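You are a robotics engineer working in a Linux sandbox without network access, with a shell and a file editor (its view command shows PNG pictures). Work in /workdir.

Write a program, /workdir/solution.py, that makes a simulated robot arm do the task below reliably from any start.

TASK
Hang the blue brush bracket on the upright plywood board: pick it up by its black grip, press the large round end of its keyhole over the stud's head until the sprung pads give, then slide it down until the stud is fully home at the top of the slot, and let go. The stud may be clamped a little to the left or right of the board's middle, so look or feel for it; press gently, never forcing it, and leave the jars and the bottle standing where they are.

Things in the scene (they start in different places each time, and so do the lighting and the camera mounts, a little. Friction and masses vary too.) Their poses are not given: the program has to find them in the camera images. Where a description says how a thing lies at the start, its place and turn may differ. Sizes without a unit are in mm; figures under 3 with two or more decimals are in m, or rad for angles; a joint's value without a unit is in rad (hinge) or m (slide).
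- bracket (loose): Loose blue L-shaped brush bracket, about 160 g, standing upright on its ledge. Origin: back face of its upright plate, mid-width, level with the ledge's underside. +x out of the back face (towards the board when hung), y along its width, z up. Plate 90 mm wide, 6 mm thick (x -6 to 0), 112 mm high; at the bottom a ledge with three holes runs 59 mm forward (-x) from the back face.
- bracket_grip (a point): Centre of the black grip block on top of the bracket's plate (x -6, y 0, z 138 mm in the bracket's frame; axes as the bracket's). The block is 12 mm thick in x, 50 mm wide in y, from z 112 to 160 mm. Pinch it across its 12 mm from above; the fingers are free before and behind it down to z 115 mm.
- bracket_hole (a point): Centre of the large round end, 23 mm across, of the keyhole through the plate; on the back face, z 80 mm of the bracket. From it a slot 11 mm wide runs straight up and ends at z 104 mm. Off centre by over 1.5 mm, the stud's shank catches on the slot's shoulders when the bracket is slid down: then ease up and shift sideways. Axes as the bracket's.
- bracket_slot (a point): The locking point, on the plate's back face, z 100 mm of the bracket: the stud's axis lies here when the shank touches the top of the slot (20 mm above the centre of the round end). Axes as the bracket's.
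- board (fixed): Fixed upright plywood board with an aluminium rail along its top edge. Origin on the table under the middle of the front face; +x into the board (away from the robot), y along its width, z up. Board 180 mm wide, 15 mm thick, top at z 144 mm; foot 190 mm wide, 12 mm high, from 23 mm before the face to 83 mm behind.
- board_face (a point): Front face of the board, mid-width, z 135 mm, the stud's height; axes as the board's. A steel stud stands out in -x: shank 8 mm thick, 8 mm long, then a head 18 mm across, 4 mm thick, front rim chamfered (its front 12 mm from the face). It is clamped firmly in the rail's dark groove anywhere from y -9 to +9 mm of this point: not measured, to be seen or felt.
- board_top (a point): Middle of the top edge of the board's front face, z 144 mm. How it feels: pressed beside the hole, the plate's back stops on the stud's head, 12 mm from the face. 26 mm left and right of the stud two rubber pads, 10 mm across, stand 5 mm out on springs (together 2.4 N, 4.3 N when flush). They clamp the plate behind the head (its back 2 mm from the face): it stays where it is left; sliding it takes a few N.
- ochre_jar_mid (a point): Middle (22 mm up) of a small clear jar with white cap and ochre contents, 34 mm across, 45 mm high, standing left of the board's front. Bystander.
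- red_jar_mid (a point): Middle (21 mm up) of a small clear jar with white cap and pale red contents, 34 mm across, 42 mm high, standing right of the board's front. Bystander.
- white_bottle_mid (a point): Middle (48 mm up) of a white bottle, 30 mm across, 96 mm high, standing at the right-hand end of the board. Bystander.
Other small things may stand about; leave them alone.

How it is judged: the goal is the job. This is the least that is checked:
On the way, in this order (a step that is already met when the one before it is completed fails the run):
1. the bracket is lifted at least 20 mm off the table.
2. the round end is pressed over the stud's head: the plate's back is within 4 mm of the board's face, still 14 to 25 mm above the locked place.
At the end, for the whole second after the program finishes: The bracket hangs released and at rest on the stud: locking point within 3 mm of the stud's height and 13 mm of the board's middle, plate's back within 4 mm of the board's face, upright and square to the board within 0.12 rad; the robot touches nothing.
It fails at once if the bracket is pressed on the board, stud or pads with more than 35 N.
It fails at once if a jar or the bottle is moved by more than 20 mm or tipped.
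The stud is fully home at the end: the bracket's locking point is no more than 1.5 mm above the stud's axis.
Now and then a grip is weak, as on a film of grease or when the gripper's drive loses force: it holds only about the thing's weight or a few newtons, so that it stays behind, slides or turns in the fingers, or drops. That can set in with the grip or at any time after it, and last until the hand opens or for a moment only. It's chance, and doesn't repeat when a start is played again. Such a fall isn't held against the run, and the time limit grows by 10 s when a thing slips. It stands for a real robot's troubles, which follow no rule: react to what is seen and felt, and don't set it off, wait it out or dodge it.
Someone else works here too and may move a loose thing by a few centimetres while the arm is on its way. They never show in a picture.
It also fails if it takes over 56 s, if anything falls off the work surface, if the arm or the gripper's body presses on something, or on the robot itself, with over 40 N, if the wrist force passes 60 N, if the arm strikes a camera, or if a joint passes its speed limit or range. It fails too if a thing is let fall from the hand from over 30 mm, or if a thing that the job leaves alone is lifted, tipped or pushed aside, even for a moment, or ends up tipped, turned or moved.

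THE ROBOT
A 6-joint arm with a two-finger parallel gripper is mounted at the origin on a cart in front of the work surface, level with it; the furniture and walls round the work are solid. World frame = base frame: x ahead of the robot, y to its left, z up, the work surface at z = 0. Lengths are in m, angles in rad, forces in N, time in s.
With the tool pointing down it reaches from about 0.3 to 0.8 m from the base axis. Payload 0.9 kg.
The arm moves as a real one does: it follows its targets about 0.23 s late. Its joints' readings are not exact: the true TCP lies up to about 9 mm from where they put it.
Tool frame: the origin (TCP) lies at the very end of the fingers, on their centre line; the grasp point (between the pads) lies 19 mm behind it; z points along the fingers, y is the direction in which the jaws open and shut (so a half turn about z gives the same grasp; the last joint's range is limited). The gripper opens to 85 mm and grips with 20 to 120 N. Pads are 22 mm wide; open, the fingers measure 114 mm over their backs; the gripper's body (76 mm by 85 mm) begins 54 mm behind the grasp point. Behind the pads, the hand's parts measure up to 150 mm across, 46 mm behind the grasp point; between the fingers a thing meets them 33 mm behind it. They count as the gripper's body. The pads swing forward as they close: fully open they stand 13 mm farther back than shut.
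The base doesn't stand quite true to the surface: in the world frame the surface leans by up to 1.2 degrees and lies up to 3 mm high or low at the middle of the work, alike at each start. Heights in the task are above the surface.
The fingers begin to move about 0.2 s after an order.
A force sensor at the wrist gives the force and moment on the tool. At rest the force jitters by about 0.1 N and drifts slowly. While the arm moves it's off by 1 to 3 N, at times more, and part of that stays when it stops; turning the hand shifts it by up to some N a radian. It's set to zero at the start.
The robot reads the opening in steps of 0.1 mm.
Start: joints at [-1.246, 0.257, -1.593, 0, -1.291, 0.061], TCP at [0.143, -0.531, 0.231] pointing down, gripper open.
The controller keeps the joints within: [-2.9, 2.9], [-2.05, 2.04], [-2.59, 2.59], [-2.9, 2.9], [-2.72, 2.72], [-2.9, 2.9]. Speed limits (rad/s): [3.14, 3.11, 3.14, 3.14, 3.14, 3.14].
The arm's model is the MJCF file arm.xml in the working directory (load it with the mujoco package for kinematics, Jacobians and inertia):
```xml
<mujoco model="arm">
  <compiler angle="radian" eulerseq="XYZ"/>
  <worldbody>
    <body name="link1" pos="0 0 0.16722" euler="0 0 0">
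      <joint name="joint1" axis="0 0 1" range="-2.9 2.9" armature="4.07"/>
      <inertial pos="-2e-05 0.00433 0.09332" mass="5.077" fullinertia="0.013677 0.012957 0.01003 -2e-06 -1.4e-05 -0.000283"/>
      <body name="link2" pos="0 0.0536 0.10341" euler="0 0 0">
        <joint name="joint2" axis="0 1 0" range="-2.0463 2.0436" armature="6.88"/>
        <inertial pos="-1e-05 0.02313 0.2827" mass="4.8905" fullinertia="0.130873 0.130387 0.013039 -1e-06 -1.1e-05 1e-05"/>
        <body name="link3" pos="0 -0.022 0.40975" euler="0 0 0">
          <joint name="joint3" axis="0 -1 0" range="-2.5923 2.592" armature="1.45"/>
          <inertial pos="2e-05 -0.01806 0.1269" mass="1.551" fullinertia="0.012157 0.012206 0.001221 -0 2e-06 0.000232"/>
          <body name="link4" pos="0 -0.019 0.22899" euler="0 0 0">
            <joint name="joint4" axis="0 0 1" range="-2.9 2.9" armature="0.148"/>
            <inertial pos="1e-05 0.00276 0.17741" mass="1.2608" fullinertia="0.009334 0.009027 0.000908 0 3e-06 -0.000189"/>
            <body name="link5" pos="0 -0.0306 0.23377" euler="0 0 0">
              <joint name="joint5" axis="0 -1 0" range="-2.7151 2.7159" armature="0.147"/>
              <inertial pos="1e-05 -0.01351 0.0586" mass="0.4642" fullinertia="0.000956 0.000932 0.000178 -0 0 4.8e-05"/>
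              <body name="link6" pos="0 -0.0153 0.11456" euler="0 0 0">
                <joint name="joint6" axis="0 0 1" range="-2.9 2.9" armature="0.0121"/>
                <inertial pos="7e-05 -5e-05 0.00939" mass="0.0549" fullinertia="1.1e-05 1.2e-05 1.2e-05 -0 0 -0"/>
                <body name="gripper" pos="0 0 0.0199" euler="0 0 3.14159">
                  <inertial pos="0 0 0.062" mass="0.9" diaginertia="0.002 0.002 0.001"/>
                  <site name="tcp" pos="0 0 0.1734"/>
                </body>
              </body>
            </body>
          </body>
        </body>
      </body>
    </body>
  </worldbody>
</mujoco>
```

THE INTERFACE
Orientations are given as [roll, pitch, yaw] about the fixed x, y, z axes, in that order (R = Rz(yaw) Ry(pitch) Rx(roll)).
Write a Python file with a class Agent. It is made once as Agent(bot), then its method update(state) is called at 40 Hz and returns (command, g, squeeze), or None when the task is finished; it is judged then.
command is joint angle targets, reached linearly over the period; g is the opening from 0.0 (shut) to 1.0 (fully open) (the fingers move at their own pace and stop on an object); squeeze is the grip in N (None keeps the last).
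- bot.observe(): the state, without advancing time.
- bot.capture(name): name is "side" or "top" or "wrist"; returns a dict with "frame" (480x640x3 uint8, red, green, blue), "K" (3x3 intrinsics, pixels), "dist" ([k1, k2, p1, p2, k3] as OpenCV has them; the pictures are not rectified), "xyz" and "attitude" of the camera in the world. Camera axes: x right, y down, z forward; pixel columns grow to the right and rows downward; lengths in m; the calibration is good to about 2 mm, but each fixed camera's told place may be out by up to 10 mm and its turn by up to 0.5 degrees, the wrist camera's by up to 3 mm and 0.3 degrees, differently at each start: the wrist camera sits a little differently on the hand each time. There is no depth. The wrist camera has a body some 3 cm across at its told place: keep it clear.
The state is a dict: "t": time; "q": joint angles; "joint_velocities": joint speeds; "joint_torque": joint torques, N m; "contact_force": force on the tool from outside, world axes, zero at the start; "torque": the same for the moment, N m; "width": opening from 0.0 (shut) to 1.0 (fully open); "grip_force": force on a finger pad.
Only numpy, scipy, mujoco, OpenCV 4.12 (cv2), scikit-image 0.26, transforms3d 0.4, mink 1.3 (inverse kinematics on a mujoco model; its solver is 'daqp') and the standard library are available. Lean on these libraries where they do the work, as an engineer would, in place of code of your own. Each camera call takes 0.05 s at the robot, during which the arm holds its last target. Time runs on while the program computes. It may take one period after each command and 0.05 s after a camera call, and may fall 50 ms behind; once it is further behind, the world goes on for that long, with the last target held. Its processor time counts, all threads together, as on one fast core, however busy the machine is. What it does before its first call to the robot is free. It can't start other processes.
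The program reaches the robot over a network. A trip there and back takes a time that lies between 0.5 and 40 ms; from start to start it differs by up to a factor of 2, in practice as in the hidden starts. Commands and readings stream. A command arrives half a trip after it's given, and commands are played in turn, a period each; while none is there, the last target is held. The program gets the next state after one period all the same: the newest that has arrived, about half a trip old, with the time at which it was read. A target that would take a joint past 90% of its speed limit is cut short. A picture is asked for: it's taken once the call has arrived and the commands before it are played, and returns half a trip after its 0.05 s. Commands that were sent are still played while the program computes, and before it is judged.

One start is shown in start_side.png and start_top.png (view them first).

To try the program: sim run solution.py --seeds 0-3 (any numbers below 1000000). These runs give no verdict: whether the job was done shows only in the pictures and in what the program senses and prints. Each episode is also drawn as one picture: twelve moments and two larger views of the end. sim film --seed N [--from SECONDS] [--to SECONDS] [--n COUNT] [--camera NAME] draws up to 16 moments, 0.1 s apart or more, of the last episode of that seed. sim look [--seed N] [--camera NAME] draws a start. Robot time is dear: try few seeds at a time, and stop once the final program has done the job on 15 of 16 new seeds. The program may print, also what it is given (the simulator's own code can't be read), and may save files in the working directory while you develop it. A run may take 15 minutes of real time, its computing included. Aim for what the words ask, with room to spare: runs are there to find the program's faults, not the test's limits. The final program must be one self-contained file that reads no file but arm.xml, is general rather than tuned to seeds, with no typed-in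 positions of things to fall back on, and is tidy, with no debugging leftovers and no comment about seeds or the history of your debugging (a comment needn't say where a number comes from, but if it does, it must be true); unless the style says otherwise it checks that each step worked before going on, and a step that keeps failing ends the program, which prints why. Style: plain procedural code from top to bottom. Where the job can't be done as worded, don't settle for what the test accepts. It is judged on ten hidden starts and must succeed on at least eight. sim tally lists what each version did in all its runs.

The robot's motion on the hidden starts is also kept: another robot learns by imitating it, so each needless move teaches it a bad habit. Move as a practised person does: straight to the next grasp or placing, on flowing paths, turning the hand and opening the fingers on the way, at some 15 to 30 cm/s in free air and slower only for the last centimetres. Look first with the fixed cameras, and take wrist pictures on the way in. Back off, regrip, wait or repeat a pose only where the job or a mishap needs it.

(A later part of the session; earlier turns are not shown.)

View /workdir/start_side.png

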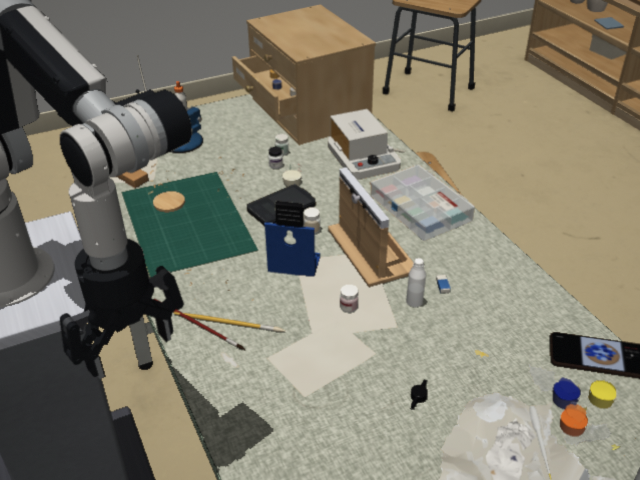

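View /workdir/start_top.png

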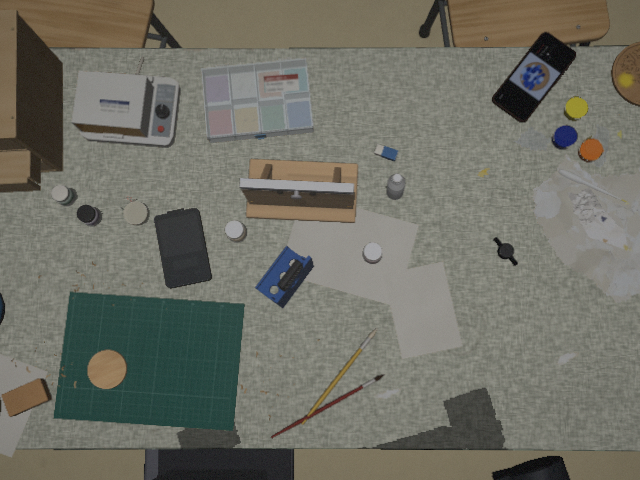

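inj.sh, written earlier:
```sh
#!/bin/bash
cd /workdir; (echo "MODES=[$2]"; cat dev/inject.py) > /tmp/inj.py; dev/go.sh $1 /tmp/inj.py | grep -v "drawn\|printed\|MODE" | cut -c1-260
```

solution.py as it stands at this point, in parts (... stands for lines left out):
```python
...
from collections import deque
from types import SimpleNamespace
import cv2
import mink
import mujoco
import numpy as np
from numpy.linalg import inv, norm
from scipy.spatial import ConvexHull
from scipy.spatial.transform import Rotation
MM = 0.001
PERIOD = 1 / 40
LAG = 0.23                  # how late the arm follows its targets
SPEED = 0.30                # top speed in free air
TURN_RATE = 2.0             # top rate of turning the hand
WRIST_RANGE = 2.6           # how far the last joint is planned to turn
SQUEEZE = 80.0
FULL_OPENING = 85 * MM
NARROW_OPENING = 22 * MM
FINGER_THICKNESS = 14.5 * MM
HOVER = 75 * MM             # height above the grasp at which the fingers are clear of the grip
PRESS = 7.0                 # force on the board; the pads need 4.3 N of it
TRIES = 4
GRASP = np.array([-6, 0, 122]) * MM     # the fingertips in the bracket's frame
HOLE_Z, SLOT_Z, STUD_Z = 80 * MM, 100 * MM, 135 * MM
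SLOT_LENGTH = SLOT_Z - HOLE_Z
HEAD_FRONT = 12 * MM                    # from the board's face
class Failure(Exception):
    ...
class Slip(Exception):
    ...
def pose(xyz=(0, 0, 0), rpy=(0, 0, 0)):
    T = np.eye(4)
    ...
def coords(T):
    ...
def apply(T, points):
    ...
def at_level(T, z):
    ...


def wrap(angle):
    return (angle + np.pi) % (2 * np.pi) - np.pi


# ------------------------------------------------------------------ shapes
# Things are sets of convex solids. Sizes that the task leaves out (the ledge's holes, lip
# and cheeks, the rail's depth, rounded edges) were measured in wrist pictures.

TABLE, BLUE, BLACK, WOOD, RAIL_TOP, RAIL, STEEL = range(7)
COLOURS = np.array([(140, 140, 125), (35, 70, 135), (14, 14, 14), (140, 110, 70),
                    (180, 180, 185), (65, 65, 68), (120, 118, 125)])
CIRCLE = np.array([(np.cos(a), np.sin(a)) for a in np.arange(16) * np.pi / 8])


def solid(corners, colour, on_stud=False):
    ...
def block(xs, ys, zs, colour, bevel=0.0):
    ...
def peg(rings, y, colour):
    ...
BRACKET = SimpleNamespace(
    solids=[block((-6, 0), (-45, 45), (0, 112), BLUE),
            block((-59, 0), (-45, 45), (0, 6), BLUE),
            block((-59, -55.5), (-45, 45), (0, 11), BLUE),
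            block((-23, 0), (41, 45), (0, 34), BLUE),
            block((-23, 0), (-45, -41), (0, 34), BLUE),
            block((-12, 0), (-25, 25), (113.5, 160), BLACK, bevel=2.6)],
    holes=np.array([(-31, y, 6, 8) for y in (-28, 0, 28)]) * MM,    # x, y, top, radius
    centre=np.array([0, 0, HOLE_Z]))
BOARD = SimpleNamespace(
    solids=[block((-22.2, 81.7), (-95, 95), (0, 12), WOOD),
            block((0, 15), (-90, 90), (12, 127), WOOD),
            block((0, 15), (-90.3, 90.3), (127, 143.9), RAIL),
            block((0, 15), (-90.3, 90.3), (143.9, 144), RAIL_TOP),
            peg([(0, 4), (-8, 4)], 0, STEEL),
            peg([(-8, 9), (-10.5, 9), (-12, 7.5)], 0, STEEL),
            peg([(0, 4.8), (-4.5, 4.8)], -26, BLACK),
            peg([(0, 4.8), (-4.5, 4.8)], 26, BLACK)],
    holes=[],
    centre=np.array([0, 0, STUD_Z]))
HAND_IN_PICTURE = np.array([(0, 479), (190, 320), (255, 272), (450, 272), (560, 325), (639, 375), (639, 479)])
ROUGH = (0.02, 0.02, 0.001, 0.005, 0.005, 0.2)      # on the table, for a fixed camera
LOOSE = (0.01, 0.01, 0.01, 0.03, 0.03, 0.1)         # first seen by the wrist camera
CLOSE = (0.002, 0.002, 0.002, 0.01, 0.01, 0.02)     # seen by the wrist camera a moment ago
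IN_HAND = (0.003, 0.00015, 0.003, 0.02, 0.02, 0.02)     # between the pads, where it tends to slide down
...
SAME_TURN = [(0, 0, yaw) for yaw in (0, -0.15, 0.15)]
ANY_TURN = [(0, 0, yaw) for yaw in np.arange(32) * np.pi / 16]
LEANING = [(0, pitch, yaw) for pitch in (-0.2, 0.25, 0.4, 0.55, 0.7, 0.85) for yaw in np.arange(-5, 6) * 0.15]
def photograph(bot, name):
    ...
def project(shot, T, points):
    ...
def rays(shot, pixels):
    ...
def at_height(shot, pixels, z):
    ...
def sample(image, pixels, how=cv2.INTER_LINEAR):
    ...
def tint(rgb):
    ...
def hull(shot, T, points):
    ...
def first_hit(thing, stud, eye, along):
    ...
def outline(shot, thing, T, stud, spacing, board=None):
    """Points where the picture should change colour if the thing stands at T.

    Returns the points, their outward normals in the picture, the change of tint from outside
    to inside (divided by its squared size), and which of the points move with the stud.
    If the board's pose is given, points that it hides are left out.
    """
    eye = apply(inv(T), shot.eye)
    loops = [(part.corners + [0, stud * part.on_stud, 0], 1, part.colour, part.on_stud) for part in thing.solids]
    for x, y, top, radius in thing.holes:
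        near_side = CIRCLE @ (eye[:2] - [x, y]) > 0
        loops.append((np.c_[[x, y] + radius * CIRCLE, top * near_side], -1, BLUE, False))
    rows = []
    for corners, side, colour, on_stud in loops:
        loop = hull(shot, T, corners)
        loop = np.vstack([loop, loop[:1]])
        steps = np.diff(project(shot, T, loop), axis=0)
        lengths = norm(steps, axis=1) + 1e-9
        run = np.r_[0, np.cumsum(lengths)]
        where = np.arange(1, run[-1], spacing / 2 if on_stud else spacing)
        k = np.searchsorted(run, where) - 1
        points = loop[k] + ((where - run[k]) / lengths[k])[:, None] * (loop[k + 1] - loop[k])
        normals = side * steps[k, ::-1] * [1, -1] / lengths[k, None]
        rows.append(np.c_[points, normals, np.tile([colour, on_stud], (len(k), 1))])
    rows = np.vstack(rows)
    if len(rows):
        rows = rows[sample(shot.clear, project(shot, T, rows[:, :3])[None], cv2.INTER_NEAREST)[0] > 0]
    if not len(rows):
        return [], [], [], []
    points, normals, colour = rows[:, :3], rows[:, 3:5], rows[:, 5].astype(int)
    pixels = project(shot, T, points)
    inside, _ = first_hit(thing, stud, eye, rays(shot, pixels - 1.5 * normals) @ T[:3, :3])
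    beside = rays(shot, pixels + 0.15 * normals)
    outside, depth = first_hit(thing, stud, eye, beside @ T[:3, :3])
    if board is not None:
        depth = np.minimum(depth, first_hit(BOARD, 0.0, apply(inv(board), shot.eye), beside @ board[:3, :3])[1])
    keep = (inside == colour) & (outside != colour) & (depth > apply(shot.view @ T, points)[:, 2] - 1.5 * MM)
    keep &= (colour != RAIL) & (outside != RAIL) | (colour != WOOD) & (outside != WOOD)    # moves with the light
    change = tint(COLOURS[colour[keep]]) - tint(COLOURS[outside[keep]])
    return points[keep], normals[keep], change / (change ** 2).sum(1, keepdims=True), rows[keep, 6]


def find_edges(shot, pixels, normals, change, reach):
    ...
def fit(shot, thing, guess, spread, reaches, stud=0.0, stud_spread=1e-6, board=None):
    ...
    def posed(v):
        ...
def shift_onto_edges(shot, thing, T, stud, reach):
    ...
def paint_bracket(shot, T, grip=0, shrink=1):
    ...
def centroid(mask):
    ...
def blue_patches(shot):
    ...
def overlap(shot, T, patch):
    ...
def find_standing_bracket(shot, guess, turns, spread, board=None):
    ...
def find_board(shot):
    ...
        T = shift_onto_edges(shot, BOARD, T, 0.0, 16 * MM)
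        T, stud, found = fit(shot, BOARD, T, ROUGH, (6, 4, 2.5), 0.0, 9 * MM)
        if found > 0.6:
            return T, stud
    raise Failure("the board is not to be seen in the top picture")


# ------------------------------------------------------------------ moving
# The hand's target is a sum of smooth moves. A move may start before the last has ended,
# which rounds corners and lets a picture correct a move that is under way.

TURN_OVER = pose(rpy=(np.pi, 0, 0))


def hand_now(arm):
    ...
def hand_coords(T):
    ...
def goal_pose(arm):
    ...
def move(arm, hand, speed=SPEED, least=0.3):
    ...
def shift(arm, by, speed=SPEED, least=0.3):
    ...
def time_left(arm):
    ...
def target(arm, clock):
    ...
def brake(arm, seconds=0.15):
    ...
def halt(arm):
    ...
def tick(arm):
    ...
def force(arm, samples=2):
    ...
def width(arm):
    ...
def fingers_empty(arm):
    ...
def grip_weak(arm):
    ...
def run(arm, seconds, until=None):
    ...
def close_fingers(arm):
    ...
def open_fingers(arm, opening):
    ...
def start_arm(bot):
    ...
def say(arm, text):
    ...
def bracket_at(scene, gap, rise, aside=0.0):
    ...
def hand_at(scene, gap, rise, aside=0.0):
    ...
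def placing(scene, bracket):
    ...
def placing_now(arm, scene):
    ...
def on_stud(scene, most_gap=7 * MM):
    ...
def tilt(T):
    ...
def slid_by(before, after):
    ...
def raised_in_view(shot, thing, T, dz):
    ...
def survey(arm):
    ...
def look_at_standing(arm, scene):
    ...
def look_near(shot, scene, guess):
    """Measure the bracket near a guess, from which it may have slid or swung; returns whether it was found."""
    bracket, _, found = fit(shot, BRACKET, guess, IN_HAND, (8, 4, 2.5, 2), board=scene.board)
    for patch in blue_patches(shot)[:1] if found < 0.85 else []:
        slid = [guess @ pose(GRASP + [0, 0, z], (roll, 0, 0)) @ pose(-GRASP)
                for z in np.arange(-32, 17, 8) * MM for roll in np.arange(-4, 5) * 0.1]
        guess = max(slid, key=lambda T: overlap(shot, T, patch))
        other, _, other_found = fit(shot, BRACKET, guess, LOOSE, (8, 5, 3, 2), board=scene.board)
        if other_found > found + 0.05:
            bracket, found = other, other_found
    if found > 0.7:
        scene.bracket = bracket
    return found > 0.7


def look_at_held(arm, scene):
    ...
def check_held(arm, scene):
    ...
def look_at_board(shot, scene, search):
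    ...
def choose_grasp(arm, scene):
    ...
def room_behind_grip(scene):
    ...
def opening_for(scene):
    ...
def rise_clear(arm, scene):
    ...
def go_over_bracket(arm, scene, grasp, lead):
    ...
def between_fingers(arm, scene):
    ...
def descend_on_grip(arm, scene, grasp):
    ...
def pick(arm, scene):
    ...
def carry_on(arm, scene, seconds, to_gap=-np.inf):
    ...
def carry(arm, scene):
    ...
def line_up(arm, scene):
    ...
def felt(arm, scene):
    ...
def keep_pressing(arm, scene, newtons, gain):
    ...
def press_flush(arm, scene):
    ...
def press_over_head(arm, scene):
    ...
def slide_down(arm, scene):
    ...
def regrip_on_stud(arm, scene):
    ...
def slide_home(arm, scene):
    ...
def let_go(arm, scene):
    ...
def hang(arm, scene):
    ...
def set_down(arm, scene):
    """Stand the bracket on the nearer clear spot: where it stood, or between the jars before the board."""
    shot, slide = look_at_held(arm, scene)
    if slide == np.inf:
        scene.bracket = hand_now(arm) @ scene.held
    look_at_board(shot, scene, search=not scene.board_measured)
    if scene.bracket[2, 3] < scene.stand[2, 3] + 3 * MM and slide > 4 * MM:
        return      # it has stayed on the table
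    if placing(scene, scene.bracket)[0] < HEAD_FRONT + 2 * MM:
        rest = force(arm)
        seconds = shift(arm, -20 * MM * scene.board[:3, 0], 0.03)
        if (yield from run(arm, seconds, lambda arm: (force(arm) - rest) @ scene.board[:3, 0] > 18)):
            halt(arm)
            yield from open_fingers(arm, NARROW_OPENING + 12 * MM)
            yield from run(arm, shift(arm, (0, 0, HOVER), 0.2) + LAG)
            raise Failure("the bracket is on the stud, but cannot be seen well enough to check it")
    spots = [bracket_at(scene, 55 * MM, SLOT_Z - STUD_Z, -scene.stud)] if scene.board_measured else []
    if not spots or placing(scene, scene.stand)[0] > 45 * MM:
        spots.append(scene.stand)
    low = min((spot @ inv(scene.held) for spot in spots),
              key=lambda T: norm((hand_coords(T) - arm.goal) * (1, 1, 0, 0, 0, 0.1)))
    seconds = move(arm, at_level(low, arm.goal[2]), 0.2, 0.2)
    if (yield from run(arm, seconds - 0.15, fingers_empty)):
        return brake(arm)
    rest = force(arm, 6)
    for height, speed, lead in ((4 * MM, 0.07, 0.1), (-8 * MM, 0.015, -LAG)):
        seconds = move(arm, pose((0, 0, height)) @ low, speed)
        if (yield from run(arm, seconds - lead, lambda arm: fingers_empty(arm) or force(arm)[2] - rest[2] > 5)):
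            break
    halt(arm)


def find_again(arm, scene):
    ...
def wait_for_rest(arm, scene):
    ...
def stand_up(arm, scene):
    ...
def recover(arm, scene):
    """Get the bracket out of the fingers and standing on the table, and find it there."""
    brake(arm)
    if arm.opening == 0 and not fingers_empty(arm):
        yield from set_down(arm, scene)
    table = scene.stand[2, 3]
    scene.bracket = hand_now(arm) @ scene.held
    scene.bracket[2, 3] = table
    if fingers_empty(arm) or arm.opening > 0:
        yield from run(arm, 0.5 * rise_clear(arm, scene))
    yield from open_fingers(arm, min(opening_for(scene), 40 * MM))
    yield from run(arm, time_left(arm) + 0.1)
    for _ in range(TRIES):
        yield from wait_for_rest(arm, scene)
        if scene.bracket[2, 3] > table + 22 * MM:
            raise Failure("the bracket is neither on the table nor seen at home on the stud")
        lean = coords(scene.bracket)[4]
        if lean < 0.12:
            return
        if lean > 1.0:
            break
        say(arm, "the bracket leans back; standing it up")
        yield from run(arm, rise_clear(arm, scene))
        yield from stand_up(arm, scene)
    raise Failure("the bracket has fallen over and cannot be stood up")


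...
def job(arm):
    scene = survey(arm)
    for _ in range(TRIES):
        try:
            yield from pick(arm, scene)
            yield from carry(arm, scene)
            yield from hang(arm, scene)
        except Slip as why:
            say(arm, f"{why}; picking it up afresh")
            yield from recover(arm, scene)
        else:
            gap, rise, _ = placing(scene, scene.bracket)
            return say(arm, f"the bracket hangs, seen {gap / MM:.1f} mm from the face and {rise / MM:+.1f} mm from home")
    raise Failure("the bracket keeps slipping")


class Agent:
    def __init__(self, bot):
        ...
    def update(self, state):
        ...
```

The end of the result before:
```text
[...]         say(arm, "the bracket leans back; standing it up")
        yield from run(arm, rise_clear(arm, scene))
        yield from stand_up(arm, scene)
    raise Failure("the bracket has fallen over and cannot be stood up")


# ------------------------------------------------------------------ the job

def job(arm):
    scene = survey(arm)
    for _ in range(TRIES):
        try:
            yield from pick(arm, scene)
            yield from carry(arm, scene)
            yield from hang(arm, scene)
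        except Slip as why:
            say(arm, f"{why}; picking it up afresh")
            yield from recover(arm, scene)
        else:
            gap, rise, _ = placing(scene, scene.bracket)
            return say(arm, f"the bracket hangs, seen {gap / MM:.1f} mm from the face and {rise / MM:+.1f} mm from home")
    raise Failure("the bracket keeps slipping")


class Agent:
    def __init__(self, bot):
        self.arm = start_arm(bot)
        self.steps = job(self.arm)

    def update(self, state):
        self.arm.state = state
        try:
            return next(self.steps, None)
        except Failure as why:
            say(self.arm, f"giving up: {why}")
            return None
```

```bash
cd /workdir && cp solution.py dev/solution_before_cleanup.py && python - <<'E'
s=open('solution.py').read()
def rep(a,b,n=1):
    global s
    assert s.count(a)==n,(a,s.count(a))
    s=s.replace(a,b)
rep('''# Things are sets of convex solids. Sizes that the task leaves out (the ledge's holes, lip
# and cheeks, the rail's depth, rounded edges) were measured in wrist pictures.
''','''# Things are sets of convex solids. Sizes come from the task or were measured in wrist pictures:
# the ledge's holes, lip and cheeks, the rail, and where soft or rounded edges appear to lie.
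''')
rep('''    keep &= (colour != RAIL) & (outside != RAIL) | (colour != WOOD) & (outside != WOOD)    # moves with the light
''','''    # The rail's lower edge is left out: where it seems to lie depends on the light.
    keep &= (colour != RAIL) & (outside != RAIL) | (colour != WOOD) & (outside != WOOD)
''')
rep('''    for patch in blue_patches(shot)[:1] if found < 0.85 else []:
''','''    if found < 0.85 and (patches := blue_patches(shot)):
''')
rep('''        guess = max(slid, key=lambda T: overlap(shot, T, patch))
''','''        guess = max(slid, key=lambda T: overlap(shot, T, patches[0]))
''')
rep('''            return say(arm, f"the bracket hangs, seen {gap / MM:.1f} mm from the face and {rise / MM:+.1f} mm from home")
''','''            say(arm, f"the bracket hangs, seen {gap / MM:.1f} mm from the face and {rise / MM:+.1f} mm from home")
            return
''')
rep('''        return brake(arm)
''','''        brake(arm)
        return
''')
head,tail=s.split('# ------------------------------------------------------------------ moving')
head=head.replace('on_stud','of_stud')
s=head+'# ------------------------------------------------------------------ moving'+tail
open('solution.py','w').write(s)
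E
grep -n "on_stud\|of_stud" solution.py dev/*.py | grep -v before_cleanup | head -50; awk 'length>118' solution.py; python - <<'E'
import pickle,glob
for f in sorted(glob.glob('/workdir/data/r1[0-4].pkl')):
    d=pickle.load(open(f,'rb'))
    print(f,type(d), list(d)[:10] if isinstance(d,dict) else len(d))
E
cat dev/tail.py dev/inj.sh
```

```text
solution.py:86:def solid(corners, colour, of_stud=False):
solution.py:89:    return SimpleNamespace(corners=corners, faces=faces, colour=colour, of_stud=of_stud)
solution.py:196:        cross = -(normals @ (eye - [0, stud * part.of_stud, 0]) + offsets)[:, None] / rate
solution.py:214:    loops = [(part.corners + [0, stud * part.of_stud, 0], 1, part.colour, part.of_stud) for part in thing.solids]
solution.py:219:    for corners, side, colour, of_stud in loops:
solution.py:225:        where = np.arange(1, run[-1], spacing / 2 if of_stud else spacing)
solution.py:229:        rows.append(np.c_[points, normals, np.tile([colour, of_stud], (len(k), 1))])
solution.py:283:        points, normals, change, of_stud = outline(shot, thing, T, stud + v[6], 3 if reach < 3 else 5, board)
solution.py:288:        nudged = [project(shot, posed(v + d), points + np.outer(of_stud, [0, d[6], 0])) for d in 1e-5 * np.eye(7)]
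solution.py:536:def on_stud(scene, most_gap=7 * MM):
solution.py:800:    return look_at_held(arm, scene)[1] < np.inf and on_stud(scene, 3.5 * MM)
solution.py:842:def regrip_on_stud(arm, scene):
solution.py:864:        if slide == np.inf or not on_stud(scene):
solution.py:873:            yield from regrip_on_stud(arm, scene)
solution.py:889:    if not seen or not on_stud(scene):
solution.py:901:        yield from regrip_on_stud(arm, scene)
dev/tail.py:23:for _n in 'pick carry press_flush slide_down regrip_on_stud set_down recover'.split(): _trace(_n)
dev/vis.py:35:def solid(corners, colour, on_stud=False):
dev/vis.py:38:    return dict(corners=corners, faces=faces, colour=colour, on_stud=on_stud)
dev/vis.py:126:        cross = -(normals @ (eye - [0, stud * part["on_stud"], 0]) + offsets)[:, None] / rate
dev/vis.py:145:        corners = part["corners"] + [0, stud * part["on_stud"], 0]
dev/vis.py:147:        loops.append((corners[hull], 1, part["colour"], part["on_stud"]))
dev/vis.py:155:    for loop, side, colour, on_stud in loops:
dev/vis.py:160:        where = np.arange(1, run[-1], spacing / 2 if on_stud else spacing)
dev/vis.py:164:        rows.append(np.c_[points, normals, np.tile([colour, on_stud], (len(k), 1))])
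dev/vis.py:213:        points, normals, change, on_stud = edges
dev/vis.py:216:        slopes = np.array([((project(shot, posed(v + d), points + np.outer(on_stud, [0, d[6], 0])) - pixels)
dev/wrapped.py:81:def solid(corners, colour, on_stud=False):
dev/wrapped.py:84:    return SimpleNamespace(corners=corners, faces=faces, colour=colour, on_stud=on_stud)
dev/wrapped.py:191:        cross = -(normals @ (eye - [0, stud * part.on_stud, 0]) + offsets)[:, None] / rate
dev/wrapped.py:209:    loops = [(part.corners + [0, stud * part.on_stud, 0], 1, part.colour, part.on_stud) for part in thing.solids]
dev/wrapped.py:214:    for corners, side, colour, on_stud in loops:
dev/wrapped.py:220:        where = np.arange(1, run[-1], spacing / 2 if on_stud else spacing)
dev/wrapped.py:224:        rows.append(np.c_[points, normals, np.tile([colour, on_stud], (len(k), 1))])
dev/wrapped.py:277:        points, normals, change, on_stud = outline(shot, thing, T, stud + v[6], 3 if reach < 3 else 5, board)
dev/wrapped.py:282:        nudged = [project(shot, posed(v + d), points + np.outer(on_stud, [0, d[6], 0])) for d in 1e-5 * np.eye(7)]
dev/wrapped.py:530:def on_stud(scene, most_gap=7 * MM):
dev/wrapped.py:795:    return look_at_held(arm, scene)[1] < np.inf and on_stud(scene, 3.5 * MM)
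dev/wrapped.py:837:def regrip_on_stud(arm, scene):
dev/wrapped.py:859:        if slide == np.inf or not on_stud(scene):
dev/wrapped.py:868:            yield from regrip_on_stud(arm, scene)
dev/wrapped.py:884:    if not seen or not on_stud(scene):
dev/wrapped.py:896:        yield from regrip_on_stud(arm, scene)
dev/wrapped.py:1054:for _n in 'pick carry press_flush slide_down regrip_on_stud set_down recover'.split(): _trace(_n)
/workdir/data/r10.pkl <class 'dict'> ['shots', 'log', 'fits', 'dumped']
/workdir/data/r11.pkl <class 'dict'> ['shots', 'log', 'fits', 'dumped']
/workdir/data/r12.pkl <class 'dict'> ['shots', 'log', 'fits', 'dumped']
/workdir/data/r13.pkl <class 'dict'> ['shots', 'log', 'fits', 'dumped']
/workdir/data/r14.pkl <class 'dict'> ['shots', 'log', 'fits', 'dumped']


# ---- development wrapper
import pickle as _pk, time as _tm, traceback as _tb
np.set_printoptions(suppress=True, linewidth=220)
_Agent = Agent
_REC = dict(shots=[], log=[], fits=[])
_fit = fit
def fit(shot, thing, guess, spread, reaches, stud=0.0, stud_spread=1e-6, board=None):
    r = _fit(shot, thing, guess, spread, reaches, stud, stud_spread, board)
    _REC['fits'].append((len(_REC['shots']) - 1, 'br' if thing is BRACKET else 'bo', guess, spread, reaches, stud, stud_spread, board, r))
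    return r
def _trace(name):
    f = globals()[name]
    def g(arm, scene, *a):
        r = yield from f(arm, scene, *a)
        x = ''
        if scene.held is not None: x = f"fk {np.round(np.array(placing_now(arm, scene))*1000,1)} held {(coords(inv(scene.held))*1000).round(1)}"
        if scene.rest is not None: x += f" F {felt(arm, scene).round(1)}"
        say(arm, f"   .{name} -> {r} {x}")
        return r
    globals()[name] = g
for _n in 'pick carry press_flush slide_down regrip_on_stud set_down recover'.split(): _trace(_n)
class _Bot:
    def __init__(s, b): s.b = b
    def observe(s): return s.b.observe()
    def capture(s, n):
        d = s.b.capture(n); _REC['shots'].append(dict(d, name=n, k=len(_REC['log']))); return d
class Agent(_Agent):
    def __init__(s, bot): super().__init__(_Bot(bot))
    def update(s, st):
        try: r = super().update(st)
        except Exception: _tb.print_exc(file=__import__('sys').stdout); r = None
        _REC['log'].append((st, r))
        if r is None or np.linalg.norm(st['contact_force']) > 30 and not _REC.get('dumped'):
            _REC['dumped'] = True
            k = int(_REC['shots'][1]['frame'].sum()) % 100000
            print('ID', k, 'found', ' '.join(f'{f[0]}{f[1]}{f[-1][2]:.2f}' for f in _REC['fits']))
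            _pk.dump(_REC, open(f'/workdir/data/run_{k}.pkl', 'wb'))
        return r
#!/bin/bash
cd /workdir; (echo "MODES=[$2]"; cat dev/inject.py) > /tmp/inj.py; dev/go.sh $1 /tmp/inj.py | grep -v "drawn\|printed\|MODE" | cut -c1-260
```

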